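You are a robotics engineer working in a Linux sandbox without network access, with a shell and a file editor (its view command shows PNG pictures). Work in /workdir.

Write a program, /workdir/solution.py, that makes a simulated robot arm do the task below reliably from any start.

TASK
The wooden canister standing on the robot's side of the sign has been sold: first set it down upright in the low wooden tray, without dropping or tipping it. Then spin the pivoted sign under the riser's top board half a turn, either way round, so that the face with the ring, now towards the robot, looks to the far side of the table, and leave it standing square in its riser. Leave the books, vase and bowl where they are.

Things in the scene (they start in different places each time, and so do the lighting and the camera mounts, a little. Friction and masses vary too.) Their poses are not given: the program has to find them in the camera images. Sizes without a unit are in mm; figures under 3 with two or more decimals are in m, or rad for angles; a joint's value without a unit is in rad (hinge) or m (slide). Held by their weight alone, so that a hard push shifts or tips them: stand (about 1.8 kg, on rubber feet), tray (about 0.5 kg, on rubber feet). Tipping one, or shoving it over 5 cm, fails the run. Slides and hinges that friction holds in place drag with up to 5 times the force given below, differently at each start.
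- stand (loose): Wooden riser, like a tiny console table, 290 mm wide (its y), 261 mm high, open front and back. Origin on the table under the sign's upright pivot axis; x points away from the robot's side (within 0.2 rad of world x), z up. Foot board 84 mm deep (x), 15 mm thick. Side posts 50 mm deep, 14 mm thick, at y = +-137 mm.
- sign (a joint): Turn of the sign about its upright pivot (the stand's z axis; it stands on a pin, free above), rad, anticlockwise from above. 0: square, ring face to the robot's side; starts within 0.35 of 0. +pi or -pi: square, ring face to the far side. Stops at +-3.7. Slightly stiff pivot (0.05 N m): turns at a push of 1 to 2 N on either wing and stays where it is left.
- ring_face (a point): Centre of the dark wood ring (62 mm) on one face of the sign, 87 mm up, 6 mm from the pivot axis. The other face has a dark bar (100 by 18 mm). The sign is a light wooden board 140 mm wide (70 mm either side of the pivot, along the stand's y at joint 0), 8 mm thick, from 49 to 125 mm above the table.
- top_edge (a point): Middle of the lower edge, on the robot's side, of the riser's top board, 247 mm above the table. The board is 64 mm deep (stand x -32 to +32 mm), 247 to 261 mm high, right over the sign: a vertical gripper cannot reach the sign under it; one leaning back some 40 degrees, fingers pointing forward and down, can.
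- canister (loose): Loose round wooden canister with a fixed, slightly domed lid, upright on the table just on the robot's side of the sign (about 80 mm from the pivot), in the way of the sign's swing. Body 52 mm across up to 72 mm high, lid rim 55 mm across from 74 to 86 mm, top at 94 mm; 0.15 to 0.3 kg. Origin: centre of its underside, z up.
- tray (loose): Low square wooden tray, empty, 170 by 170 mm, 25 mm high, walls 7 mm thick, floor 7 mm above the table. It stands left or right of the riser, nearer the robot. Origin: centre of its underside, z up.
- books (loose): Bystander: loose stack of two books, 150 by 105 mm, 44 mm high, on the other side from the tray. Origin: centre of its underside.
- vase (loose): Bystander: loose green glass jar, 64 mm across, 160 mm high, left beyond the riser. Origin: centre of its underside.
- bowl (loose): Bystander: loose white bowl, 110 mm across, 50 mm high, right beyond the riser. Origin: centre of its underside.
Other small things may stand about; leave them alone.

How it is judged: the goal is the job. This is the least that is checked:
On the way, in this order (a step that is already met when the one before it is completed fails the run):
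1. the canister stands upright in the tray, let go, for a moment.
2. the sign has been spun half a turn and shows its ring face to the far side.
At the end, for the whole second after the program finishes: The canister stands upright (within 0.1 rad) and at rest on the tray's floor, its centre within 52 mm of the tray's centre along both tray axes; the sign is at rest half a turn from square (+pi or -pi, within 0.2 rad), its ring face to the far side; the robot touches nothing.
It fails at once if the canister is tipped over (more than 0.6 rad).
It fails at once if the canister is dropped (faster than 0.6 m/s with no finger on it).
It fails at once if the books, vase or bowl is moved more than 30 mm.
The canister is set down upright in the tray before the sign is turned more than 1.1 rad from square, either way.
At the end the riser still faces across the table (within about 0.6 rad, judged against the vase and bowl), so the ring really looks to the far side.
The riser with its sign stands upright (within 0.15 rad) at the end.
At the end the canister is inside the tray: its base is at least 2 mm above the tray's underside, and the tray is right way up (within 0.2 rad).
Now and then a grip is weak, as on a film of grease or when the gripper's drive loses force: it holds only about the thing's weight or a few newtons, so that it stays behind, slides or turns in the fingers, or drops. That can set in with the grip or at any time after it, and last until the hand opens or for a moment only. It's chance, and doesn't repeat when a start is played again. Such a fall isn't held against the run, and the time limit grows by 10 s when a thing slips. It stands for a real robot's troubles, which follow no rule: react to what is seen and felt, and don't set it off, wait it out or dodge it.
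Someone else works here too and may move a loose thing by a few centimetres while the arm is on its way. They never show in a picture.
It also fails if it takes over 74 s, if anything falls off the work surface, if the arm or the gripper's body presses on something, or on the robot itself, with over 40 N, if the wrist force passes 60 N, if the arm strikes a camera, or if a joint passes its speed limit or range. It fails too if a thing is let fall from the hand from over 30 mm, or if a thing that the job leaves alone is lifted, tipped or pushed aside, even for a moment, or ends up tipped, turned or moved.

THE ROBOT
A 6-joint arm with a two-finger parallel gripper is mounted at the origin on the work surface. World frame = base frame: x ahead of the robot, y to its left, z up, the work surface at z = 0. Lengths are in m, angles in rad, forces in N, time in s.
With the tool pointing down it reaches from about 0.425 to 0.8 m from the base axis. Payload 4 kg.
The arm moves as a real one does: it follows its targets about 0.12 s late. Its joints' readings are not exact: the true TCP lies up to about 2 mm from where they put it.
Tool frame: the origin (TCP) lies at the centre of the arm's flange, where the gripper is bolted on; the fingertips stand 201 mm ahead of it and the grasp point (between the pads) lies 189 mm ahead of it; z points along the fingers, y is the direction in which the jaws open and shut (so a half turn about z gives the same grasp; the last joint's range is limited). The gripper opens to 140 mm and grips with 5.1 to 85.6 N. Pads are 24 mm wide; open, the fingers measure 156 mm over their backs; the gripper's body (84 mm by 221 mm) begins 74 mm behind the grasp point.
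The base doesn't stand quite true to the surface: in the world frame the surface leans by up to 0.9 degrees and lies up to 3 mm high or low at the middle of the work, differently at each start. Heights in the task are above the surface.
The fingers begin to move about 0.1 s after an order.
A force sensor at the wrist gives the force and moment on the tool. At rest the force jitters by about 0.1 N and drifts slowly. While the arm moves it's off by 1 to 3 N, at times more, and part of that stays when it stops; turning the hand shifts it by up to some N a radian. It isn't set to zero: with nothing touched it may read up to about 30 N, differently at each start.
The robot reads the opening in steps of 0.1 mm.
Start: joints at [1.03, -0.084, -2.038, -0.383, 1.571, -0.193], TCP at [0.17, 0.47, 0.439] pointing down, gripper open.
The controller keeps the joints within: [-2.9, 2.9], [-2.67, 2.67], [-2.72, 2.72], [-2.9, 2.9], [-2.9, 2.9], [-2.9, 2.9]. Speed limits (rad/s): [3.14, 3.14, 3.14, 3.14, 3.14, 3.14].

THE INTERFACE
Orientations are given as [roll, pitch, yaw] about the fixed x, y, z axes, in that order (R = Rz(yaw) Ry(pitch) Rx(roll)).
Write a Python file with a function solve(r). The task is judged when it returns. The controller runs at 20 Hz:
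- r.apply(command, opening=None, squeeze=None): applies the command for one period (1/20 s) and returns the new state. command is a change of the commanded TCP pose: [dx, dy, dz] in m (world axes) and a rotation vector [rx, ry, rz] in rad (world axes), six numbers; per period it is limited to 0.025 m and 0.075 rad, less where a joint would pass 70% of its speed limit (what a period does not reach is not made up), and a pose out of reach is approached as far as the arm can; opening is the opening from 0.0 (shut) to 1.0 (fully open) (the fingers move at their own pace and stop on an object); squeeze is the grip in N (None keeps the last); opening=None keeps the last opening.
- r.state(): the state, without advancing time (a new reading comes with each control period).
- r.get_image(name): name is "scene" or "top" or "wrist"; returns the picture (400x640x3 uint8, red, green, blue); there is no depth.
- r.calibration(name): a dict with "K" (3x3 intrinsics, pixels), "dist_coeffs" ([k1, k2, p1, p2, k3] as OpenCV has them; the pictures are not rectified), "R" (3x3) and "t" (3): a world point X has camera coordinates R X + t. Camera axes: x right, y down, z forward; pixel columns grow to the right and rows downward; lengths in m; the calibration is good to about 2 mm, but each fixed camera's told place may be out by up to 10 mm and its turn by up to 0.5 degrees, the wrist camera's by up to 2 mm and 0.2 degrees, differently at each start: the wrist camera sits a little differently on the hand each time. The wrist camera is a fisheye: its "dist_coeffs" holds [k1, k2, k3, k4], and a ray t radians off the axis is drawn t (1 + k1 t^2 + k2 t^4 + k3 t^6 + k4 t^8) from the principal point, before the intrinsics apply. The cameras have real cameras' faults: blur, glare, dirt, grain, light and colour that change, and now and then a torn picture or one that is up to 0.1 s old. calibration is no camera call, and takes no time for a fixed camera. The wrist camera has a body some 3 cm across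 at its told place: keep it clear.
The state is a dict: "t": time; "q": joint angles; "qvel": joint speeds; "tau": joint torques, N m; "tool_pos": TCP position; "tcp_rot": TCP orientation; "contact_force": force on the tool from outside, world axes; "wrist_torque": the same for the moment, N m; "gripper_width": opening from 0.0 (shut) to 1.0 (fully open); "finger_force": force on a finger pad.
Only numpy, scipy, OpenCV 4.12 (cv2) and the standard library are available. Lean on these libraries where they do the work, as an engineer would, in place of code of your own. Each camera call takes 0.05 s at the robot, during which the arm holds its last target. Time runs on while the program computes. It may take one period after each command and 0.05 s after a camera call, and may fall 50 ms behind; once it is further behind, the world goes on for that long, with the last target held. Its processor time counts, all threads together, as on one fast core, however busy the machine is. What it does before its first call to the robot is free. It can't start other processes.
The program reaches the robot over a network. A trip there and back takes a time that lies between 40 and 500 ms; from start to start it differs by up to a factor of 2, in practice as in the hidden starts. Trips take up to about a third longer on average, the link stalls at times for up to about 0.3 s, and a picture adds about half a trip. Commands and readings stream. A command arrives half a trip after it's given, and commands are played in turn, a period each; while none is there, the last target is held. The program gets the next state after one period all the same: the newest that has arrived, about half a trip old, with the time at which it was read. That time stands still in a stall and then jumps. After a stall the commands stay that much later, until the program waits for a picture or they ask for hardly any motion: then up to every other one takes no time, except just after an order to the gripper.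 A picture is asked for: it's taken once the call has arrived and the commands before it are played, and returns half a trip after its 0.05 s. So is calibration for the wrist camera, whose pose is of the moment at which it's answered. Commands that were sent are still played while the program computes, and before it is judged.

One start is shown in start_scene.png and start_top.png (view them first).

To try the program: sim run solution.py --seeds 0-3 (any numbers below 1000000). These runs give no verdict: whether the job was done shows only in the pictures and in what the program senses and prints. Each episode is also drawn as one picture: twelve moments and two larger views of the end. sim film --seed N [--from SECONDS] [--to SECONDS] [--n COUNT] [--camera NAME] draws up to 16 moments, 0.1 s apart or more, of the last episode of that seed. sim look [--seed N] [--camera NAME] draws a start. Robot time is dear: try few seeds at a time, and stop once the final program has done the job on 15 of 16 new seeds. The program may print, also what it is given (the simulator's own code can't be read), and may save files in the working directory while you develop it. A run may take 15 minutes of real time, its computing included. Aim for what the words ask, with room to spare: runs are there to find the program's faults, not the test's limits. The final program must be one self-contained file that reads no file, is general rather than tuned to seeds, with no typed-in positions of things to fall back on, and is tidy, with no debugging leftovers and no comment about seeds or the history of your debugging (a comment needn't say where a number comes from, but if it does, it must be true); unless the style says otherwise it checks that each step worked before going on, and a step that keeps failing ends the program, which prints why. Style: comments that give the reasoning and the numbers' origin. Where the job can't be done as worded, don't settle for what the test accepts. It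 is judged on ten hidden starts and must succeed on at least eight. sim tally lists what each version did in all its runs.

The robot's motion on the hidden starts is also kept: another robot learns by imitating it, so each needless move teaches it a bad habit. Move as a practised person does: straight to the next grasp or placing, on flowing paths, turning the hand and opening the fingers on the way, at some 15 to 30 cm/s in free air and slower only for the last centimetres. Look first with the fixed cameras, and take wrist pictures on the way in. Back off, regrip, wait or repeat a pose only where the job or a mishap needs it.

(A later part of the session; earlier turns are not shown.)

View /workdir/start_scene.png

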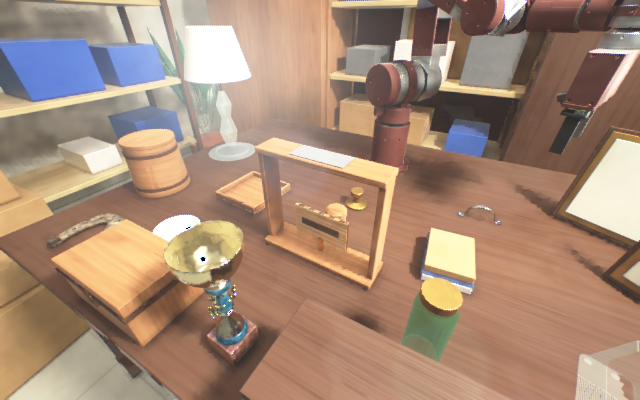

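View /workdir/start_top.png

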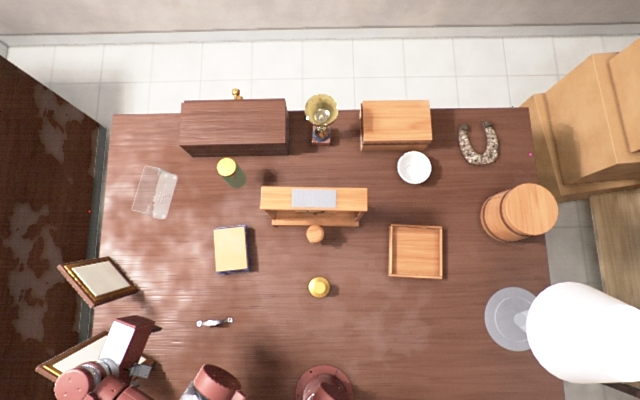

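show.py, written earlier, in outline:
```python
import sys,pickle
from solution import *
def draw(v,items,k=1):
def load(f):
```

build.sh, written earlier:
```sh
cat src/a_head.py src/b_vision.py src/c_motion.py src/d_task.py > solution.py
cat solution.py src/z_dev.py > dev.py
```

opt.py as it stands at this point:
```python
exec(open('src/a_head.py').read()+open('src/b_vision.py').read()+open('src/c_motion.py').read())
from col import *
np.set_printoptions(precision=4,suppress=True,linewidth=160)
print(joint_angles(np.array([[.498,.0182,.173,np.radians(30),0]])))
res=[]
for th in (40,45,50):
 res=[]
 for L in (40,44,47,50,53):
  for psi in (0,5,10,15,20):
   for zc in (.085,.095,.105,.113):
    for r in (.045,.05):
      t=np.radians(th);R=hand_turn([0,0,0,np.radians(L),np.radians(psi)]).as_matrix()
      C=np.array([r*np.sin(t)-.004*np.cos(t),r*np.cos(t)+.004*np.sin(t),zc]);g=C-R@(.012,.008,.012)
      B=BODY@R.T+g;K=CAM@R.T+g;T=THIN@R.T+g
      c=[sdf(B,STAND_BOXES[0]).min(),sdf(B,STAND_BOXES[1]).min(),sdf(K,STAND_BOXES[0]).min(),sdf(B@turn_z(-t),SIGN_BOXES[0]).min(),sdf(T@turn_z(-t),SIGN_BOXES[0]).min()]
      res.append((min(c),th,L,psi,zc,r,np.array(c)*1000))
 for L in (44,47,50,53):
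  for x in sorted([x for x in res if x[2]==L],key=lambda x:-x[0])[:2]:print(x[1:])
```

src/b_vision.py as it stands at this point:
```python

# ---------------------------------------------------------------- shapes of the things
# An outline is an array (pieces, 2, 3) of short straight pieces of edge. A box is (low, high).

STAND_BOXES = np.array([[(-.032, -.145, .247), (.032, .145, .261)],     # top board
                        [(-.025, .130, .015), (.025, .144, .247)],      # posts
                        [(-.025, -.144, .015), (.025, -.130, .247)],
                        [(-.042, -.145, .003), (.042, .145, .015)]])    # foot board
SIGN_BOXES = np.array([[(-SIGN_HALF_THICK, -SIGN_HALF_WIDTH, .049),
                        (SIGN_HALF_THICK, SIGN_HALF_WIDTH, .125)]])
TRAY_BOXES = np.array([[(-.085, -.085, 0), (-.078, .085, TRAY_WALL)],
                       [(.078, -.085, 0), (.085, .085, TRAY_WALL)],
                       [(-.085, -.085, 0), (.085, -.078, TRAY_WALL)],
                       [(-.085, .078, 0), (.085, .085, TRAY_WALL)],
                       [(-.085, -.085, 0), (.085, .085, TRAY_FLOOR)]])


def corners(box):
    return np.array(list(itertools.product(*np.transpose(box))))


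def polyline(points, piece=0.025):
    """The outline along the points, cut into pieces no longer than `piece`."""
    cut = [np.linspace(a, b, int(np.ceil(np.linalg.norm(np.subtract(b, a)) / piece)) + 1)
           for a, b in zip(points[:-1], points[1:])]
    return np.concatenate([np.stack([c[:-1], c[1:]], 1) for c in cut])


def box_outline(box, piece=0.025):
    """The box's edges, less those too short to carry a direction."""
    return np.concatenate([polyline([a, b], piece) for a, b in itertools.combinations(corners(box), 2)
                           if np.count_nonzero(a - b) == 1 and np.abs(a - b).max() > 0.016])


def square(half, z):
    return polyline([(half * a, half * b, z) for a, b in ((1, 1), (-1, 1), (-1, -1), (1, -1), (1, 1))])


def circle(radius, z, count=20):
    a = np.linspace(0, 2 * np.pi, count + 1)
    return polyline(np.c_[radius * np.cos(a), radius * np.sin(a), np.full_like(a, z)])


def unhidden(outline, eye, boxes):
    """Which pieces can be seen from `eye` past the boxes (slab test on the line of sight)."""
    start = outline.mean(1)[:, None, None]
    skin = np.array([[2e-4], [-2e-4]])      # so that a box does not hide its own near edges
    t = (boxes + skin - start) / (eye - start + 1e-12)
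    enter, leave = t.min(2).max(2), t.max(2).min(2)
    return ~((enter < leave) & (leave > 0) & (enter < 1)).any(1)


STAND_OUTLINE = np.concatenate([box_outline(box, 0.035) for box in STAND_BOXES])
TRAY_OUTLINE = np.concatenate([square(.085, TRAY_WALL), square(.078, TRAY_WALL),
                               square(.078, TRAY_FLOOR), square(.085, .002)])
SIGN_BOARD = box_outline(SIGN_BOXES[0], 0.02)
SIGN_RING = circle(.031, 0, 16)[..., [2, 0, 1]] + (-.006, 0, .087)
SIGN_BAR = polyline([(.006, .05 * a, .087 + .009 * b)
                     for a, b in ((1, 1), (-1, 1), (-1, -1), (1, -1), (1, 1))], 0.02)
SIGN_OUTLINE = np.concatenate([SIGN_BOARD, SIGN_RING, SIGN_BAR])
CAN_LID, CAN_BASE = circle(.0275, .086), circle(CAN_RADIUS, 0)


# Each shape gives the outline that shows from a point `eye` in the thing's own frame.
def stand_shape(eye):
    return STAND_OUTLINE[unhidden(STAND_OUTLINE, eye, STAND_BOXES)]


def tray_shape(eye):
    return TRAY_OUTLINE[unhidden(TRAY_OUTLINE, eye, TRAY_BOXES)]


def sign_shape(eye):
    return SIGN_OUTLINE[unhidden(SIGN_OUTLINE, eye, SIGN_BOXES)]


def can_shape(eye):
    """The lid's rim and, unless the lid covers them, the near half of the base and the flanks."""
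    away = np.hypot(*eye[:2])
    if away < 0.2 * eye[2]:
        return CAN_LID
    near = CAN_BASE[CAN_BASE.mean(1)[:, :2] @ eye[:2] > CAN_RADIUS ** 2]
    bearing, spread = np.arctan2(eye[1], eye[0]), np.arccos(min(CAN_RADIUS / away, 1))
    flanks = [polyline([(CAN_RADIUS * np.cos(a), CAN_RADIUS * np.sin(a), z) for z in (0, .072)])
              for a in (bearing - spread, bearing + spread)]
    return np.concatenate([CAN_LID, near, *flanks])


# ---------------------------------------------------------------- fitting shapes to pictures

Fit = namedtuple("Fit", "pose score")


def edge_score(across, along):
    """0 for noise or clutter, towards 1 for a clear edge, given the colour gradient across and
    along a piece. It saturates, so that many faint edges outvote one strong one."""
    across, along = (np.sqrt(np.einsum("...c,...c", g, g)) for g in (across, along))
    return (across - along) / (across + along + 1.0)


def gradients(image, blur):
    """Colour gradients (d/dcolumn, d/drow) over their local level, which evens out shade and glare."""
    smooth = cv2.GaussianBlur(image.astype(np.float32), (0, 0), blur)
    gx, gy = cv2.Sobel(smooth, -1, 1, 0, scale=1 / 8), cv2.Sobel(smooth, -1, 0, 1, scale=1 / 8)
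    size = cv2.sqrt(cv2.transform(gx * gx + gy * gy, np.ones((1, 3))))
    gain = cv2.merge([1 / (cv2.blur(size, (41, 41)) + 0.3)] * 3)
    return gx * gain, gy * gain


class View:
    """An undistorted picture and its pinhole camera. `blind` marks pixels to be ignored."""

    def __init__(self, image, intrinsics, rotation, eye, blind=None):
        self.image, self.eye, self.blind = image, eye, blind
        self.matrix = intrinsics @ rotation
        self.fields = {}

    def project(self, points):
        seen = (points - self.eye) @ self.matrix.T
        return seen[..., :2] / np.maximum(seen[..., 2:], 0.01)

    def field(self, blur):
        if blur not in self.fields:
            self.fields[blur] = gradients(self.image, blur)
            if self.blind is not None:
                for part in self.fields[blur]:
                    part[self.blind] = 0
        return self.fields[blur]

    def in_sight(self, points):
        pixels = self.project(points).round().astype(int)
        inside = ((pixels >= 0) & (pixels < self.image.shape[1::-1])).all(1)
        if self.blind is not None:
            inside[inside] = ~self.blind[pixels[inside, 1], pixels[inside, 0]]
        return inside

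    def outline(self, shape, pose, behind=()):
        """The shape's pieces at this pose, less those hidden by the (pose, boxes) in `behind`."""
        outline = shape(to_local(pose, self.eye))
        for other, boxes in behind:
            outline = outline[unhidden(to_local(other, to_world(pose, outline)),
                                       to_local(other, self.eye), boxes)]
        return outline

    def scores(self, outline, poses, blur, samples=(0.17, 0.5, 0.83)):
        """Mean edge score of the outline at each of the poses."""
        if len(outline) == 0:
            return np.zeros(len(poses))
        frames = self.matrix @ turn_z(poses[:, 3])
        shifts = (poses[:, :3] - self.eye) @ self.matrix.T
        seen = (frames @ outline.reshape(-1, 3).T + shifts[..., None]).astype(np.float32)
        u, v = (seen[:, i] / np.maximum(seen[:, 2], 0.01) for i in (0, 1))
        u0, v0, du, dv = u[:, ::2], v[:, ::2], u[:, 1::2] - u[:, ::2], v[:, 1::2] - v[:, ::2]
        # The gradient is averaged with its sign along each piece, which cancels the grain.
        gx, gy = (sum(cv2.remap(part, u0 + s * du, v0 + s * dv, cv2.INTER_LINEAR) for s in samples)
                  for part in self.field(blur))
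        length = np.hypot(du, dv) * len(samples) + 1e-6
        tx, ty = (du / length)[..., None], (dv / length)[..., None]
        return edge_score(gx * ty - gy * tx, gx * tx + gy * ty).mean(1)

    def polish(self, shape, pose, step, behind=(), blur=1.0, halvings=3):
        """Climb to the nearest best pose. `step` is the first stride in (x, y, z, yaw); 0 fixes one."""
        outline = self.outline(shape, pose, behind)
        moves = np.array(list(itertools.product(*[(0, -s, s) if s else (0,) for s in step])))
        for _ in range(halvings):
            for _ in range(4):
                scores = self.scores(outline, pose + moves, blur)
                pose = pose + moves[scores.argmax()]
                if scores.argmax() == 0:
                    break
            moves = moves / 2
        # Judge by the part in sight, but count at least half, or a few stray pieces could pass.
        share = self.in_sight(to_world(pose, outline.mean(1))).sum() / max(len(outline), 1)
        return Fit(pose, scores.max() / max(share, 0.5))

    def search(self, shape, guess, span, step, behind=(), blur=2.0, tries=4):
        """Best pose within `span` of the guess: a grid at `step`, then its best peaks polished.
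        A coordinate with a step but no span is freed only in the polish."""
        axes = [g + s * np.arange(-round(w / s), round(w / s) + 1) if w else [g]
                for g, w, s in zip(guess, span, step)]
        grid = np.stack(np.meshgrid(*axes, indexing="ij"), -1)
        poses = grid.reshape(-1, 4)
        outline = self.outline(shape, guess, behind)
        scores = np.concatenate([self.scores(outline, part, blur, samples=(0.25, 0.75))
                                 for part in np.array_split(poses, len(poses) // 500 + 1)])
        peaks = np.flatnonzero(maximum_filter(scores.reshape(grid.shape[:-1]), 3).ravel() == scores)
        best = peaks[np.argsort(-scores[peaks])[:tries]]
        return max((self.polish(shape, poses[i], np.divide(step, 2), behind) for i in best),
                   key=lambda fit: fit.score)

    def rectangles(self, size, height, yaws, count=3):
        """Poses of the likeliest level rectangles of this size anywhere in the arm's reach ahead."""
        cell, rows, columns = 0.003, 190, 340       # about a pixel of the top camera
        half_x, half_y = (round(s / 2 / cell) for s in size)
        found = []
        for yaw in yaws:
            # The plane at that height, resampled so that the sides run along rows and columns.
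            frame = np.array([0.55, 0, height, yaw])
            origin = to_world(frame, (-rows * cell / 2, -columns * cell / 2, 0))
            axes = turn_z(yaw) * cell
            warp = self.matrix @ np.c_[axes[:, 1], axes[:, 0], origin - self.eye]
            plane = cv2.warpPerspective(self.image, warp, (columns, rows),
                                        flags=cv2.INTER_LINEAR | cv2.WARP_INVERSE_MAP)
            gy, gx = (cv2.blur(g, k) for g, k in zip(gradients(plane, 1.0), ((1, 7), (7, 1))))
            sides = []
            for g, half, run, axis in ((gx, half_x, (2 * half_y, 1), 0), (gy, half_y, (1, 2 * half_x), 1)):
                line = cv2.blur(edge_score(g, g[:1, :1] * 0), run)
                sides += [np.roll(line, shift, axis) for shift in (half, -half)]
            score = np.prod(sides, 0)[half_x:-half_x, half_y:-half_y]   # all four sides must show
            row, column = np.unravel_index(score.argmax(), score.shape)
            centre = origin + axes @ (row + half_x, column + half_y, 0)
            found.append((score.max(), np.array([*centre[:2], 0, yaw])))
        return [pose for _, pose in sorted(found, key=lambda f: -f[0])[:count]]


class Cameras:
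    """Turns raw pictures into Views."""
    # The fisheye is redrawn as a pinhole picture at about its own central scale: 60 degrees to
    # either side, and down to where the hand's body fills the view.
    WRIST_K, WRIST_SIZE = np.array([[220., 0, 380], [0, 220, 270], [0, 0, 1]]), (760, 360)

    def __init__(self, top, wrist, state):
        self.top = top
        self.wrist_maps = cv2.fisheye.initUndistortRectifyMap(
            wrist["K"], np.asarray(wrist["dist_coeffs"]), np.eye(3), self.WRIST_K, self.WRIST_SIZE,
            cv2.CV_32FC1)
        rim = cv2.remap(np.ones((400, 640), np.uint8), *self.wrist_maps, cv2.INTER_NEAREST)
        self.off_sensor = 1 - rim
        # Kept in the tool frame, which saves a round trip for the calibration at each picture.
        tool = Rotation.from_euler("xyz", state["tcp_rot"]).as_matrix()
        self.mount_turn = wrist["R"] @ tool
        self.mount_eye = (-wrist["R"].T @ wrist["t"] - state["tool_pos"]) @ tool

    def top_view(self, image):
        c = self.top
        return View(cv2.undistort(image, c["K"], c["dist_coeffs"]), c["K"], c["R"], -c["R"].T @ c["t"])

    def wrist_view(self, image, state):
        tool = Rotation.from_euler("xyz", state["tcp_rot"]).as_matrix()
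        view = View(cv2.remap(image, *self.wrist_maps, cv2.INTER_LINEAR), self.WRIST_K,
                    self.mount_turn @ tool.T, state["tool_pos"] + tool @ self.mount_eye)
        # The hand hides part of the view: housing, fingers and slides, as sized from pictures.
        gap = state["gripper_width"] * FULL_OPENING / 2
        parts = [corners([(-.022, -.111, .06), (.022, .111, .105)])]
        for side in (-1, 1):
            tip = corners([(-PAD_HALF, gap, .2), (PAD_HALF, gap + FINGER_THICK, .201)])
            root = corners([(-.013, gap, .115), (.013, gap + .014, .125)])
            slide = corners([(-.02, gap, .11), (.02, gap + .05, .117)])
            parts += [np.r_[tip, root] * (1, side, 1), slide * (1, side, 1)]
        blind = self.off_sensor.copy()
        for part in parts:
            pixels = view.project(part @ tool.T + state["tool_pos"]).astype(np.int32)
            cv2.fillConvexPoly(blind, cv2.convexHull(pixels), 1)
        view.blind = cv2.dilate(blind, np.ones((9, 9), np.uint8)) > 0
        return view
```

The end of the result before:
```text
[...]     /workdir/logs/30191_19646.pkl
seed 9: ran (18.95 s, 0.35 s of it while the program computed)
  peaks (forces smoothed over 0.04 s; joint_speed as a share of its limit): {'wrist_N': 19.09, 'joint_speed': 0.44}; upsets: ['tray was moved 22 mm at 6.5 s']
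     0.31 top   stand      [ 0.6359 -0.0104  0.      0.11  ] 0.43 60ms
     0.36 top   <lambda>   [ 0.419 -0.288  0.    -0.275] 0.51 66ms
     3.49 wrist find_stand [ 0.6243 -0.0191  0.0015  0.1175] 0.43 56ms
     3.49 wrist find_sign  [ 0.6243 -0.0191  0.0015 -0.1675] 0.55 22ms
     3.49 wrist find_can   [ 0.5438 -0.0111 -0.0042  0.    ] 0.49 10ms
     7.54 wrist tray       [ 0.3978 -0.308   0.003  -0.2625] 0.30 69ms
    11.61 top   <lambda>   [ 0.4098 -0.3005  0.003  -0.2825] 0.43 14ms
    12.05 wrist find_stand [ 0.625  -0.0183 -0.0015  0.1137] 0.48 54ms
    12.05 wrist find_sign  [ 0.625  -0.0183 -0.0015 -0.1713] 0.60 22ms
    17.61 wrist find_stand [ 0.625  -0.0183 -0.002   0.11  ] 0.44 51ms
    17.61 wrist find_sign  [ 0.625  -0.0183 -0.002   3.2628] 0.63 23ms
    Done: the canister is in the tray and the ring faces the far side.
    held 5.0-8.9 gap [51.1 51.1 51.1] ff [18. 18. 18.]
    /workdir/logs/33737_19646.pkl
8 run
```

```bash
cd /workdir; cat > ev.py <<'E'
from show import *
import glob,solution as S
np.set_printoptions(precision=1,suppress=True,linewidth=200)
low=np.concatenate([box_outline(b,0.035) for b in STAND_BOXES[1:]])
def low_shape(eye): return low[unhidden(low,eye,STAND_BOXES)]
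for f in sorted(glob.glob('logs/*.pkl')):
    d=load(f);V=d['V'];F=d['fits'];st=[p for i,n,p,s in F if n=='find_stand'];tr=[p for i,n,p,s in F if n=='tray'][0];can=[p for i,n,p,s in F if n=='find_can'][0]
    s=d['pics'][2][2];g=s['tool_pos']+Rotation.from_euler('xyz',s['tcp_rot']).apply([0,0,.189]);held=np.r_[g-turn_z(st[0][3])@GRIP_POINT,0]
    h=V[2].search(can_shape,held-(0,0,.012,0),(.015,.004,.02,0),(.002,.002,.004,0))
    L=[x[2] for x in d['log']];i=[k for k,x in enumerate(d['log']) if x[1] and x[1]>.5][0]
    zc=(L[i]['tool_pos']+Rotation.from_euler('xyz',L[i]['tcp_rot']).apply([0,0,.189]))[2]-.042
    t=V[3].search(tray_shape,tr*(1,1,0,1),(.024,.024,0,0),(.004,.004,0,.03),blur=1.0,tries=2)
    c=V[3].search(can_shape,t.pose*(1,1,0,0)+(0,0,.007,0),(.05,.05,0,0),(.003,.003,0,0),blur=1.0)
    t0=[p for i,n,p,s in F][1];c0=V[0].search(can_shape,t0*(1,1,0,0)+(0,0,.007,0),(.05,.05,0,0),(.003,.003,0,0),blur=1.0)
    cw=V[4].search(can_shape,can,(.06,.06,0,0),(.003,.003,.002,0));cw2=V[1].search(can_shape,can+(.03,-.14,0,0),(.06,.06,0,0),(.003,.003,.002,0))
    sw=V[1].search(stand_shape,st[0]+(0,.05,0,0),(.018,.018,0,.03),(.003,.003,.004,.03));sw2=V[4].search(stand_shape,st[1]+(0.04,.0,0,0),(.018,.018,0,.03),(.003,.003,.004,.03))
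    tw=V[2].search(tray_shape,tr+(0.11,0,0,0),(.06,.06,0,.15),(.005,.005,.004,.05))
    print(f[5:10],'held',(h.pose-held)[:3]*1e3,'%.2f'%h.score,'z stand %.1f can %.1f tray %.1f touch %.1f'%(st[0][2]*1e3,can[2]*1e3,tr[2]*1e3,zc*1e3),'| top can',(c.pose-t.pose)[:2]*1e3,'%.2f empty %.2f tray %.2f | false can %.2f %.2f stand %.2f %.2f tray %.2f'%(c.score,c0.score,t.score,cw.score,cw2.score,sw.score,sw2.score,tw.score))
    lo=[V[i].search(low_shape,st[1],(.018,.018,0,.03),(.003,.003,.004,.03)) for i in (1,4,5)]
    print('    full',*[(p-st[1])*1e3 for p in st],' low',*[(p.pose-st[1])*1e3 for p in lo],np.array([p.score*100 for p in lo]))
E
python3 ev.py
```

```text
06945 held [  9.7   0.8 -24. ] 0.41 z stand -2.5 can -5.5 tray -5.0 touch -4.3 | top can [13.1  8.6] 0.35 empty 0.23 tray 0.40 | false can 0.10 0.17 stand 0.29 0.30 tray 0.30
    full [ 0.   0.8  0.5 -7.5] [0. 0. 0. 0.] [ 0.   0.8 -1.5 -7.5]  low [  0.4   3.    4.  -18.8] [ 0.4  0.  -0.5 -3.8] [-0.4 -0.8 -0.5 -3.8] [42.4 43.8 45.3]
07170 held [ 5.  -2.  -3.5] 0.59 z stand -2.0 can 2.5 tray -4.5 touch -6.0 | top can [ 22.9 -19.9] 0.32 empty 0.20 tray 0.53 | false can 0.13 0.20 stand 0.23 0.20 tray 0.29
    full [-0.4 -0.8 -1.5  3.8] [0. 0. 0. 0.] [ 0.8 -0.4 -0.5  0. ]  low [-0.4 -0.4 -1.   3.8] [-0.8 -1.9 -3.5 11.3] [ 0.  -1.1 -3.5  7.5] [45.1 50.  46.2]
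12737 held [ 4.5 -1.7  0. ] 0.57 z stand 0.5 can -4.0 tray 1.0 touch -2.1 | top can [7.9 8.3] 0.32 empty 0.23 tray 0.51 | false can 0.20 0.29 stand 0.26 0.25 tray 0.28
    full [ 0.8 -0.8 -1.   0. ] [0. 0. 0. 0.] [-0.4 -1.9  0.   3.8]  low [ 1.1 -0.4 -3.5  0. ] [0.4 0.  0.  0. ] [ 0.4 -2.6  0.5  7.5] [49.5 55.7 55.6]
15606 held [ 5.  -1.3  1. ] 0.49 z stand 1.0 can -0.2 tray 5.0 touch 0.8 | top can [6.  1.5] 0.33 empty 0.19 tray 0.37 | false can 0.18 0.24 stand 0.21 0.23 tray 0.25
    full [-0.4 -1.1 -1.5  3.8] [0. 0. 0. 0.] [ 0.   0.4 -0.5 -3.8]  low [ 0.  -1.1 -2.5  3.8] [-0.8 -1.1 -2.  11.2] [-1.1 -0.8 -7.   7.5] [45.3 50.7 49.3]
30191 held [  4.5   3.7 -21. ] 0.41 z stand 0.0 can -1.0 tray -0.5 touch 0.2 | top can [-48.   55.5] 0.27 empty 0.19 tray 0.45 | false can 0.18 0.19 stand 0.32 0.26 tray 0.24
    full [0.  0.4 1.5 0. ] [0. 0. 0. 0.] [-0.4  1.9 -1.  -7.5]  low [ 0.4 -0.4  3.5  3.8] [ 0.   0.4 -0.5  0. ] [-0.4  0.  -1.5  0. ] [44.6 52.2 53.3]
33737 held [  9.    0.5 -26.5] 0.64 z stand 1.5 can -4.2 tray 3.0 touch 4.5 | top can [-45.8 -11.2] 0.24 empty 0.18 tray 0.46 | false can 0.17 0.24 stand 0.25 0.22 tray 0.19
    full [-0.8 -0.8  3.   3.8] [0. 0. 0. 0.] [ 0.   0.  -0.5 -3.8]  low [-0.4  0.8 -4.  -3.8] [-0.4 -1.9 -2.5  7.5] [-0.4 -1.5 -4.   3.8] [45.9 49.1 44.2]
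34950 held [  5.2  -5.  -35. ] 0.38 z stand -2.0 can -0.5 tray 2.0 touch -1.0 | top can [ 35.2 -56.2] 0.28 empty 0.19 tray 0.53 | false can 0.16 0.25 stand 0.21 0.29 tray 0.29
    full [ 4.5  3.  -2.5 15. ] [0. 0. 0. 0.] [-0.4  0.   0.   0. ]  low [-0.7 -0.4  1.5  0. ] [-0.4  0.8 -1.5 -3.8] [-0.8  0.  -1.   0. ] [41.1 52.5 52.4]
40400 held [ 1.3  1.  -4. ] 0.61 z stand 1.0 can -2.8 tray 0.0 touch 1.5 | top can [20.3 23.6] 0.27 empty 0.22 tray 0.56 | false can 0.25 0.22 stand 0.27 0.24 tray 0.33
    full [ 0.4 -1.5  2.  11.3] [0. 0. 0. 0.] [-0.4 -1.5  2.   3.8]  low [ 0.  -0.4 -3.   3.8] [ 0.   0.  -2.5  0. ] [ 0.  -0.8 -8.   0. ] [45.4 49.9 46.9]
45966 held [  9.5  -7.2 -42. ] 0.21 z stand 0.0 can -3.5 tray 0.5 touch 2.3 | top can [ 6.4 -7.9] 0.33 empty 0.20 tray 0.60 | false can 0.18 0.20 stand 0.26 0.32 tray 0.11
    full [ 0.8  0.8 -0.5 -3.8] [0. 0. 0. 0.] [-0.4 -1.5 -1.   3.8]  low [ 1.1 -0.4  2.5  3.8] [  6.    3.4 -14.   30. ] [ 0.  -1.5  2.   7.5] [42.7 52.  55.3]
62693 held [ 4.5 -1.2 -7. ] 0.53 z stand 3.0 can 4.2 tray 4.0 touch -0.3 | top can [41.6 38.6] 0.21 empty 0.16 tray 0.43 | false can 0.19 0.20 stand 0.28 0.28 tray 0.27
    full [-1.1  0.4  6.5  3.8] [0. 0. 0. 0.] [ 0.  -1.1  2.   0. ]  low [-0.4  0.   3.5  0. ] [0.  0.  1.5 0. ] [ 0.  -0.8  2.   0. ] [43.8 51.  49.8]
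```

```bash
cd /workdir; cat > z.py <<'E'
from show import *
import glob
out=[];o2=[]
for f in sorted(glob.glob('logs/*.pkl')):
    d=load(f);V=d['V'];F=d['fits'];st=[p for i,n,p,s in F if n=='find_stand'];can=[p for i,n,p,s in F if n=='find_can'][0]
    s=d['pics'][2][2];g=s['tool_pos']+Rotation.from_euler('xyz',s['tcp_rot']).apply([0,0,.189]);held=np.r_[g-turn_z(st[0][3])@GRIP_POINT,0]
    V[2].blind[:]=False;V[1].blind[:]=False
    out.append(draw(V[2],[(can_shape,held)],2)[420:720,630:970])
    u=V[1].project(can[:3]+(0,0,.08)).astype(int)*3
    o2.append(cv2.copyMakeBorder(draw(V[1],[(can_shape,can)],3),0,200,0,0,0)[u[1]-150:u[1]+150,u[0]-170:u[0]+170])
cv2.imwrite('m.png',np.vstack([np.hstack(o[i:i+5]) for o in (out,o2) for i in (0,5)])[...,::-1])
E
python3 z.py
```

View /workdir/m.png

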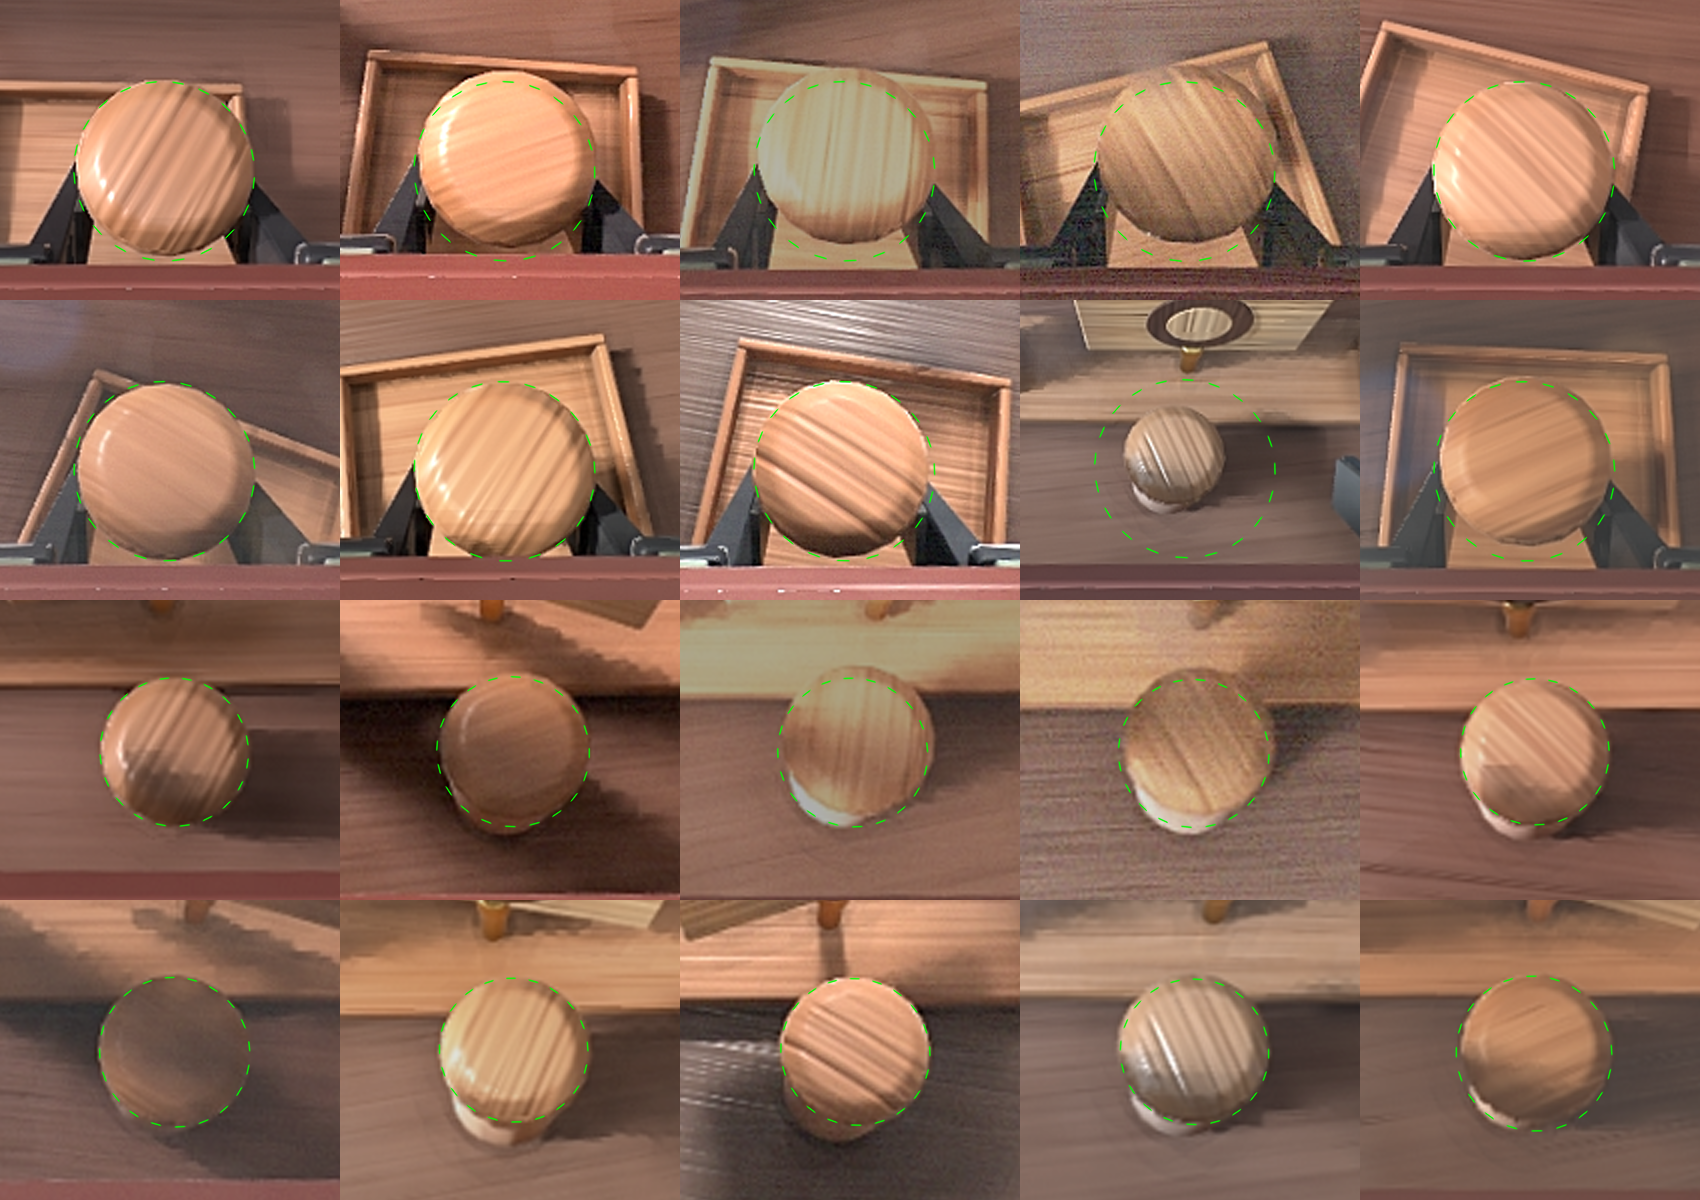

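```bash
cd /workdir; python3 - <<'E'
s=open('src/b_vision.py').read()
a=s.index("def can_shape");b=s.index("# ---------------------------------------------------------------- fitting")
s=s[:a]+'''def can_shape(eye):
    """The lid's rim, with as much of the base and the flanks as shows from under it."""
    facing = CAN_BASE.mean(1)[:, :2] @ eye[:2] > CAN_RADIUS ** 2
    bearing = np.arctan2(eye[1], eye[0])
    spread = np.arccos(CAN_RADIUS / max(np.hypot(*eye[:2]), CAN_RADIUS))
    flanks = [polyline([(CAN_RADIUS * np.cos(a), CAN_RADIUS * np.sin(a), z) for z in (0, .072)])
              for a in (bearing - spread, bearing + spread)]
    body = np.concatenate([CAN_BASE[facing], *flanks])
    start = body.mean(1)
    at_lid = start + (eye - start) * (LID_HEIGHT - start[:, 2:]) / (eye[2] - start[:, 2:])
    return np.concatenate([CAN_LID, body[np.hypot(*at_lid[:, :2].T) > LID_RADIUS + 0.001]])


'''+s[b:]
s=s.replace("CAN_LID, CAN_BASE = circle(.0275, .086), circle(CAN_RADIUS, 0)","LID_RADIUS, LID_HEIGHT = .0275, .084    # the rim's outline lies just under its rounded top edge\nCAN_LID, CAN_BASE = circle(LID_RADIUS, LID_HEIGHT), circle(CAN_RADIUS, 0)")
a=s.index("        # The hand hides part");b=s.index("        blind = self.off_sensor")
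s=s[:a]+'''        # The hand hides part of the view: its housing and the fingers' slides, as sized from
        # pictures. The fingers are slim, and a held lid lies in front of them, so they stay in.
        gap = state["gripper_width"] * FULL_OPENING / 2
        slide = corners([(-.02, gap, .11), (.02, gap + .05, .117)])
        parts = [corners([(-.022, -.111, .06), (.022, .111, .105)]), slide, slide * (1, -1, 1)]
'''+s[b:]
open('src/b_vision.py','w').write(s)
E
sh build.sh; cat > ev.py <<'E'
from show import *
import glob
np.set_printoptions(precision=1,suppress=True,linewidth=200)
for f in sorted(glob.glob('logs/*.pkl')):
    d=load(f);V=d['V'];F=d['fits'];st=[(i,p) for i,n,p,s in F if n=='find_stand'];it,tr=[(i,p) for i,n,p,s in F if n=='tray'][0];ic,can=[(i,p) for i,n,p,s in F if n=='find_can'][0]
    s=d['pics'][it][2];g=s['tool_pos']+Rotation.from_euler('xyz',s['tcp_rot']).apply([0,0,.189]);held=np.r_[g-turn_z(st[0][1][3])@GRIP_POINT,0]
    h=V[it].search(can_shape,held-(0,0,.016,0),(.018,0,.024,0),(.002,.001,.004,0))
    c=V[ic].search(can_shape,np.r_[F[0][2][:2]-(.08,0),st[0][1][2],0],(.06,.06,0,0),(.003,.003,.002,0),[(st[0][1],STAND_BOXES)])
    c2=V[ic].search(can_shape,np.r_[F[0][2][:2]-(.08,0),st[0][1][2],0],(.06,.06,0,0),(.003,.003,0,0),[(st[0][1],STAND_BOXES)])
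    t=V[it].search(tray_shape,np.r_[F[1][2][:2],st[0][1][2],F[1][2][3]],(.05,.05,0,.1),(.005,.005,.004,.05),[(held,np.array([[(-.028,-.036,0),(.028,.036,.09)]]))])
    S=[V[i].search(stand_shape,F[0][2],(.04,.04,0,.03),(.004,.004,.004,.03)) for i,p in st]
    print(f[5:10],'held',(h.pose-held)[:3]*1e3,'%.2f'%h.score,'can',(c.pose-can)[:3]*1e3,'%.2f'%c.score,(c2.pose-can)[:2]*1e3,'%.2f'%c2.score,'tray',(t.pose-tr)*1e3,'%.2f'%t.score,*[(x.pose-st[1][1])*1e3 for x in S],np.array([x.score*100 for x in S]))
E
python3 ev.py
```

```text
06945 held [ 2.  -0.3 -1. ] 0.47 can [ 0.6 -0.4 -0.5] 0.49 [ 0.2 -0.4] 0.48 tray [-5.   2.5 -6.5 -6.2] 0.43 [  0.1   3.6   4.5 -18.7] [ 0.1  0.1  0.  -3.7] [-0.4  0.6 -1.5 -7.5] [38.7 44.6 45.5]
07170 held [  9.    0.2 -15. ] 0.47 can [ 2.9 -1.5 -4.8] 0.43 [ 2.9 -1.5] 0.43 tray [-6.9  1.2 -0.5  6.2] 0.58 [-0.6 -0.6 -1.5  3.8] [ 0.4 -0.1  0.   0. ] [ 0.4 -0.1 -0.5  0. ] [41.4 46.  42.4]
12737 held [  9.5  -1.  -11.5] 0.41 can [ 3.6 -2.5  4.2] 0.49 [ 3.6 -2.5] 0.49 tray [ 0.6  0.  -0.5  6.3] 0.52 [ 0.9 -0.9 -1.   0. ] [-0.1  0.1  0.   0. ] [-0.1 -1.9  0.   3.8] [46.  50.2 49.6]
15606 held [ 4.8 -1.1 -7. ] 0.39 can [ 3.9 -1.9  0. ] 0.52 [ 3.5 -1.9] 0.52 tray [ 1.2  7.5 -7.5  0. ] 0.43 [-0.3 -1.3 -1.5  3.8] [ 0.2 -0.3 -0.5  0. ] [-1.3 -1.3  0.  11.3] [40.3 41.2 39. ]
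30191 held [  4.    3.5 -17.5] 0.49 can [-0.1  0.2  2. ] 0.47 [0.3 0.2] 0.47 tray [-0.6 -1.2  2.5  6.3] 0.60 [ 0.5 -0.2  1.   3.8] [ 0.  -0.2  0.   0. ] [-0.5  0.8 -0.5 -3.8] [42.2 50.  49.8]
33737 held [  8.8   0.  -21.5] 0.51 can [-0.6  0.3  3.8] 0.44 [-1.   0.7] 0.44 tray [ 1.2 -0.6 -1.   0. ] 0.22 [-0.6 -1.1  3.   7.5] [-0.1 -0.1  0.   0. ] [-0.1 -0.1  0.  -3.7] [43.2 45.3 42. ]
34950 held [  1.7   1.5 -13. ] 0.46 can [-0.2 -0.3  1.5] 0.50 [ 0.5 -0.3] 0.48 tray [ 0.6  0.6 -1.5  0. ] 0.65 [ 5.1  4.4 -7.5  3.7] [ 2.6  0.9 -0.5 18.7] [-0.4 -0.1  0.  -0. ] [38.2 41.6 46.4]
40400 held [ 1.2  0.8 -2.5] 0.46 can [ 0.1 -0.2  2. ] 0.56 [-0.3 -0.2] 0.55 tray [ 1.2 -1.3 -2.   0. ] 0.54 [-0.7  1.1  2.5 -7.5] [ 0.8 -0.9  2.5  3.7] [-0.2 -0.9 -1.5  3.8] [40.8 43.  41.2]
45966 held [  5.    1.4 -16.5] 0.41 can [-5.8  1.6  5.5] 0.38 [-5.4  1.6] 0.37 tray [-1.9 -0.6  3.5 -6.3] 0.66 [-0.5 -1.4  1.  11.2] [-0.5 -0.4  0.5 -0. ] [-0.5 -1.4 -1.   3.7] [41.1 47.5 48.7]
62693 held [ 4.3 -1.4 -5. ] 0.55 can [ 2.3 -2.  -5.7] 0.46 [ 2.  -1.7] 0.43 tray [ 0.6  0.  -0.5 -6.3] 0.52 [-0.4  1.6  7.5 -7.5] [ 0.1 -0.9  2.5 -0. ] [ 0.1 -0.4 -0.5 -0. ] [42.2 42.2 45.1]
```

```bash
cd /workdir; cat > ev2.py <<'E'
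from show import *
import glob,solution as S
np.set_printoptions(precision=1,suppress=True,linewidth=200)
D=[load(f) for f in sorted(glob.glob('logs/*.pkl'))]
def run(c,hp,bl):
  def es(across,along):
    across, along = (np.sqrt(np.einsum("...c,...c", g, g)) for g in (across, along))
    return (across - along) / (across + along + c)
  def gr(image,blur):
    blur=blur*bl
    im=image.astype(np.float32);smooth=cv2.GaussianBlur(im,(0,0),blur)
    if hp: smooth=smooth-cv2.GaussianBlur(im,(0,0),blur*hp)
    gx, gy = cv2.Sobel(smooth, -1, 1, 0, scale=1 / 8), cv2.Sobel(smooth, -1, 0, 1, scale=1 / 8)
    size = cv2.sqrt(cv2.transform(gx * gx + gy * gy, np.ones((1, 3))))
    gain = cv2.merge([1 / (cv2.blur(size, (41, 41)) + 0.3)] * 3)
    return gx * gain, gy * gain
  S.edge_score=es;S.gradients=gr;R=[]
  for d in D:
    V=d['V'];F=d['fits']
    for v in V: v.fields={}
    st=[(i,p) for i,n,p,s in F if n=='find_stand'];it,tr=[(i,p) for i,n,p,s in F if n=='tray'][0];ic,can=[(i,p) for i,n,p,s in F if n=='find_can'][0]
    s=d['pics'][it][2];g=s['tool_pos']+Rotation.from_euler('xyz',s['tcp_rot']).apply([0,0,.189]);held=np.r_[g-turn_z(st[0][1][3])@GRIP_POINT,0]
    h=V[it].search(can_shape,held-(0,0,.016,0),(.018,0,.024,0),(.002,.001,.004,0))
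    cf=V[ic].search(can_shape,np.r_[F[0][2][:2]-(.08,0),st[0][1][2],0],(.06,.06,0,0),(.003,.003,.002,0),[(st[0][1],STAND_BOXES)])
    t=V[it].search(tray_shape,np.r_[F[1][2][:2],st[0][1][2],F[1][2][3]],(.05,.05,0,.1),(.005,.005,.004,.05),[(held,np.array([[(-.028,-.036,0),(.028,.036,.09)]]))])
    X=[V[i].search(stand_shape,F[0][2],(.04,.04,0,.03),(.004,.004,.004,.03)) for i,p in st]
    fc=V[ic].search(can_shape,can+(.03,-.14,0,0),(.06,.06,0,0),(.003,.003,.002,0)).score
    fs=V[st[1][0]].search(stand_shape,st[1][1]+(0.04,.0,0,0),(.018,.018,0,.03),(.003,.003,.004,.03)).score
    ft=V[it].search(tray_shape,tr+(0.11,0,0,0),(.05,.05,0,.1),(.005,.005,.004,.05)).score
    P=np.array([x.pose for x in X])
    R.append(np.r_[(h.pose-held)[[0,2]]*1e3,(cf.pose-can)[0]*1e3,np.abs(P-np.median(P,0)).max(0)*1e3,np.array([h.score,cf.score,fc,min(x.score for x in X),fs,t.score,ft])*100])
  R=np.array(R);print(c,hp,bl,'\n heldz',R[:,1],'\n can-held x',R[:,2]-R[:,0],'\n stand',R[:,3:7].mean(0),R[:,3:7].max(0),'true/false held %.0f can %.0f/%.0f stand %.0f/%.0f tray %.0f/%.0f'%(R[:,7].min(),R[:,8].min(),R[:,9].max(),R[:,10].min(),R[:,11].max(),np.sort(R[:,12])[1],R[:,13].max()))
for a in ((1,0,1),(3,0,1),(6,0,1),(1,3,1),(3,3,1),(3,3,.8),(2,2,1)): run(*a)
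E
OMP_NUM_THREADS=1 python3 ev2.py
```

```text
1 0 1 
 heldz [ -1.  -15.  -11.5  -7.  -17.5 -21.5 -13.   -2.5 -16.5  -5. ] 
 can-held x [ -1.4  -6.1  -5.9  -0.8  -4.1  -9.4  -2.   -1.2 -10.8  -1.9] 
 stand [0.9 1.6 2.9 7.9] [ 3.   3.5  7.  15. ] true/false held 39 can 38/30 stand 38/29 tray 43/29
3 0 1 
 heldz [ -1.  -18.5 -11.5   3.5 -17.5  -2.5 -13.   -1.    1.5  -5. ] 
 can-held x [-1.2 -8.3 -5.9 -1.1 -4.4 -1.4 -2.  -0.9 -6.8 -1.5] 
 stand [1.2 1.5 2.6 9.4] [ 4.   3.5  6.5 18.7] true/false held 24 can 23/21 stand 23/17 tray 26/17
6 0 1 
 heldz [ -1.  -19.  -10.5   3.5 -17.   -2.5   1.5  -0.5   1.5  -4.5] 
 can-held x [-1.2 -7.8 -6.  -1.1 -3.9 -1.   0.  -0.7 -6.8 -1.5] 
 stand [1.4 1.7 2.5 8.6] [ 4.   3.   7.5 18.7] true/false held 15 can 15/15 stand 15/12 tray 18/10
1 3 1 
 heldz [ -0.5 -13.    1.5   2.5   0.   -2.5   1.5  -4.5   1.5  -4.5] 
 can-held x [-1.4 -4.1 -1.3 -1.1 -1.4 -1.5 -0.7 -2.7 -1.  -1.7] 
 stand [1.  1.  2.8 8.2] [ 3.   2.   7.  18.7] true/false held 43 can 49/27 stand 34/27 tray 43/27
3 3 1 
 heldz [-0.5  1.   2.   3.5  0.5 -1.5  1.5 -4.   1.5 -4.5] 
 can-held x [-0.7 -0.1 -0.9 -1.1 -1.4 -1.2 -0.7 -2.4 -1.3 -1.7] 
 stand [1.3 1.4 2.2 9.7] [ 3.   3.   5.5 18.8] true/false held 26 can 31/18 stand 20/15 tray 25/16
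3 3 0.8 
 heldz [-0.5  1.5  2.   4.   0.5 -1.5  2.  -4.   2.  -4.5] 
 can-held x [-0.9 -0.6 -1.3 -1.5 -1.1 -0.1 -0.7 -3.2 -1.6 -1.7] 
 stand [1.5 2.1 3.5 9.4] [ 3.   4.   6.5 22.5] true/false held 24 can 31/18 stand 15/15 tray 25/15
2 2 1 
 heldz [ 0.   1.   2.   3.   0.5 -1.5  1.5 -3.5  2.   0. ] 
 can-held x [-1.4 -0.8 -1.6 -1.1 -1.4 -0.1 -0.3 -3.5 -1.6 -1.2] 
 stand [1.4 1.7 4.2 7.9] [ 3.   3.5  8.5 11.3] true/false held 29 can 37/21 stand 23/19 tray 28/19
```

```bash
cd /workdir; python3 - <<'E'
s=open('src/b_vision.py').read()
a=s.index("def gradients");b=s.index("    gx, gy = cv2.Sobel")
s=s[:a]+'''def gradients(image, blur, sharp=False):
    """Colour gradients (d/dcolumn, d/drow) over their local level, which evens out shade and
    glare. `sharp` keeps only crisp edges: the shading of a dome would otherwise pass for its rim."""
    image = image.astype(np.float32)
    smooth = cv2.GaussianBlur(image, (0, 0), blur)
    if sharp:
        smooth -= cv2.GaussianBlur(image, (0, 0), 2.5 * blur)
'''+s[b:]
s=s.replace("gain = cv2.merge([1 / (cv2.blur(size, (41, 41)) + 0.3)] * 3)","gain = cv2.merge([(0.55 if sharp else 1) / (cv2.blur(size, (41, 41)) + 0.3)] * 3)")
s=s.replace('''    def field(self, blur):
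        if blur not in self.fields:
            self.fields[blur] = gradients(self.image, blur)
            if self.blind is not None:
                for part in self.fields[blur]:
                    part[self.blind] = 0
        return self.fields[blur]
''','''    def field(self, *kind):
        if kind not in self.fields:
            self.fields[kind] = gradients(self.image, *kind)
            if self.blind is not None:
                for part in self.fields[kind]:
                    part[self.blind] = 0
        return self.fields[kind]
''')
s=s.replace("def scores(self, outline, poses, blur, samples","def scores(self, outline, poses, blur, sharp=False, samples").replace("self.field(blur))","self.field(blur, sharp))")
s=s.replace("behind=(), blur=1.0, halvings=3):","behind=(), sharp=False):").replace("range(halvings)","range(3)").replace("pose + moves, blur)","pose + moves, 1.0, sharp)")
s=s.replace("behind=(), blur=2.0, tries=4):","behind=(), sharp=False, blur=2.0, tries=4):").replace("np.divide(step, 2), behind)","np.divide(step, 2), behind, sharp)")
open('src/b_vision.py','w').write(s)
E
sh build.sh; cat > ev3.py <<'E'
from show import *
import glob,time
np.set_printoptions(precision=1,suppress=True,linewidth=220)
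for f in sorted(glob.glob('logs/*.pkl')):
    d=load(f);V=d['V'];F=d['fits'];st=[(i,p) for i,n,p,s in F if n=='find_stand'];it,tr=[(i,p) for i,n,p,s in F if n=='tray'][0];ic,can=[(i,p) for i,n,p,s in F if n=='find_can'][0]
    s=d['pics'][it][2];g=s['tool_pos']+Rotation.from_euler('xyz',s['tcp_rot']).apply([0,0,.189]);held=np.r_[g-turn_z(st[0][1][3])@GRIP_POINT,0]
    h=V[it].search(can_shape,held-(0,0,.016,0),(.018,0,.024,0),(.002,.001,.004,0),sharp=True,tries=6)
    c=V[ic].search(can_shape,np.r_[F[0][2][:2]-(.08,0),st[0][1][2],0],(.06,.06,0,0),(.003,.003,.002,0),[(st[0][1],STAND_BOXES)],sharp=True)
    G=[];t0=time.process_time()
    for i,p in st:
        S=V[i].search(stand_shape,F[0][2],(.036,.036,0,.03),(.004,.004,.004,.03)).pose
        fit=max([V[i].search(sign_shape,S+(0,0,0,a),(0,0,0,.21),(0,0,0,.03),[(S,STAND_BOXES)],tries=1) for a in np.arange(16)*np.pi/8],key=lambda f:f.score)
        G.append([V[i].polish(sign_shape,fit.pose+(0,0,0,a),(.002,.002,.002,.015),[(S,STAND_BOXES)],True) for a in (0,np.pi)])
    print(f[5:10],'held',(h.pose-held)[:3]*1e3,'%.2f'%h.score,'can',(c.pose-can)[:3]*1e3,'%.2f'%c.score,*[(x[0].pose-st[1][1])[:3]*1e3 for x in G],np.array([y.score*100 for x in G for y in x]),'%.2f'%((time.process_time()-t0)/3))
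E
OMP_NUM_THREADS=1 python3 ev3.py
```

```text
06945 held [ 1.3  0.  -0.5] 0.41 can [-0.2 -0.7  2. ] 0.41 [ 2.1 -0.9  0.5] [ 3.1 -0.9 -4. ] [ 1.1 -0.9 -4.5] [37.9 30.2 38.8 32.8 38.9 29.8] 0.07
07170 held [  9.5  -0.4 -15. ] 0.32 can [ 2.9 -1.1 -1.3] 0.45 [ 1.4 -2.6 -4. ] [ 0.4 -2.1 -3. ] [ 1.4 -1.6 -4. ] [48.4 41.8 47.8 43.5 50.3 39.9] 0.07
12737 held [  5.   -0.9 -10. ] 0.31 can [-0.5  0.9  6. ] 0.36 [ 1.4 -1.4 -1.5] [ 1.4 -1.9  0.5] [ 2.9 -2.4 -3. ] [45.6 36.6 44.6 37.6 46.4 35. ] 0.07
15606 held [ 4.8 -0.9 -5.5] 0.25 can [ 3.9 -1.9  3. ] 0.47 [ 0.7 -1.3 -0.5] [ 0.2 -0.3 -1.5] [-0.3 -0.3 -0.5] [45.3 37.7 43.5 34.9 45.9 34.1] 0.06
30191 held [0.5 0.5 0.5] 0.37 can [-0.9 -0.2  2.8] 0.43 [ 1.5  1.3 -1.5] [ 2.  -0.2 -4. ] [-0.5  1.3 -1. ] [44.4 35.5 43.7 36.4 44.4 35.7] 0.07
33737 held [  8.    0.9 -23. ] 0.35 can [ 0.1 -0.1  2.8] 0.42 [ 1.4 -1.6 -4. ] [-0.1 -0.6 -0.5] [ 0.4 -1.6 -1. ] [49.6 44.4 47.2 43.1 48.  40.2] 0.07
34950 held [ 1.  -1.3 -2. ] 0.31 can [-1.  -0.3  4.2] 0.42 [ 7.1 -4.6 -7.5] [ 1.6 -1.6 -4. ] [-0.4 -0.1  0.5] [35.9 27.2 41.3 29.7 44.2 34.3] 0.06
40400 held [ 2.5  1.1 -4. ] 0.33 can [-0.7  0.2  4. ] 0.43 [-0.7 -0.4 -0.5] [ 0.3 -0.9 -1. ] [-0.2 -1.4 -3. ] [40.9 37.4 40.8 36.2 42.1 32.9] 0.06
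45966 held [  4.5  -0.1 -20. ] 0.16 can [-5.4  1.3  3. ] 0.29 [ 1.5 -1.9 -1.5] [ 1.5 -1.9 -2. ] [ 1.5 -1.9 -3. ] [50.4 42.7 48.6 41.7 48.2 38.9] 0.07
62693 held [ 4.  -1.4 -4.5] 0.47 can [ 2.3 -2.  -5. ] 0.47 [-2.4 -0.9  5.5] [ 1.6 -2.4 -2.5] [ 1.1 -3.4 -2.5] [38.2 33.1 40.7 32.5 39.2 29.9] 0.06
```

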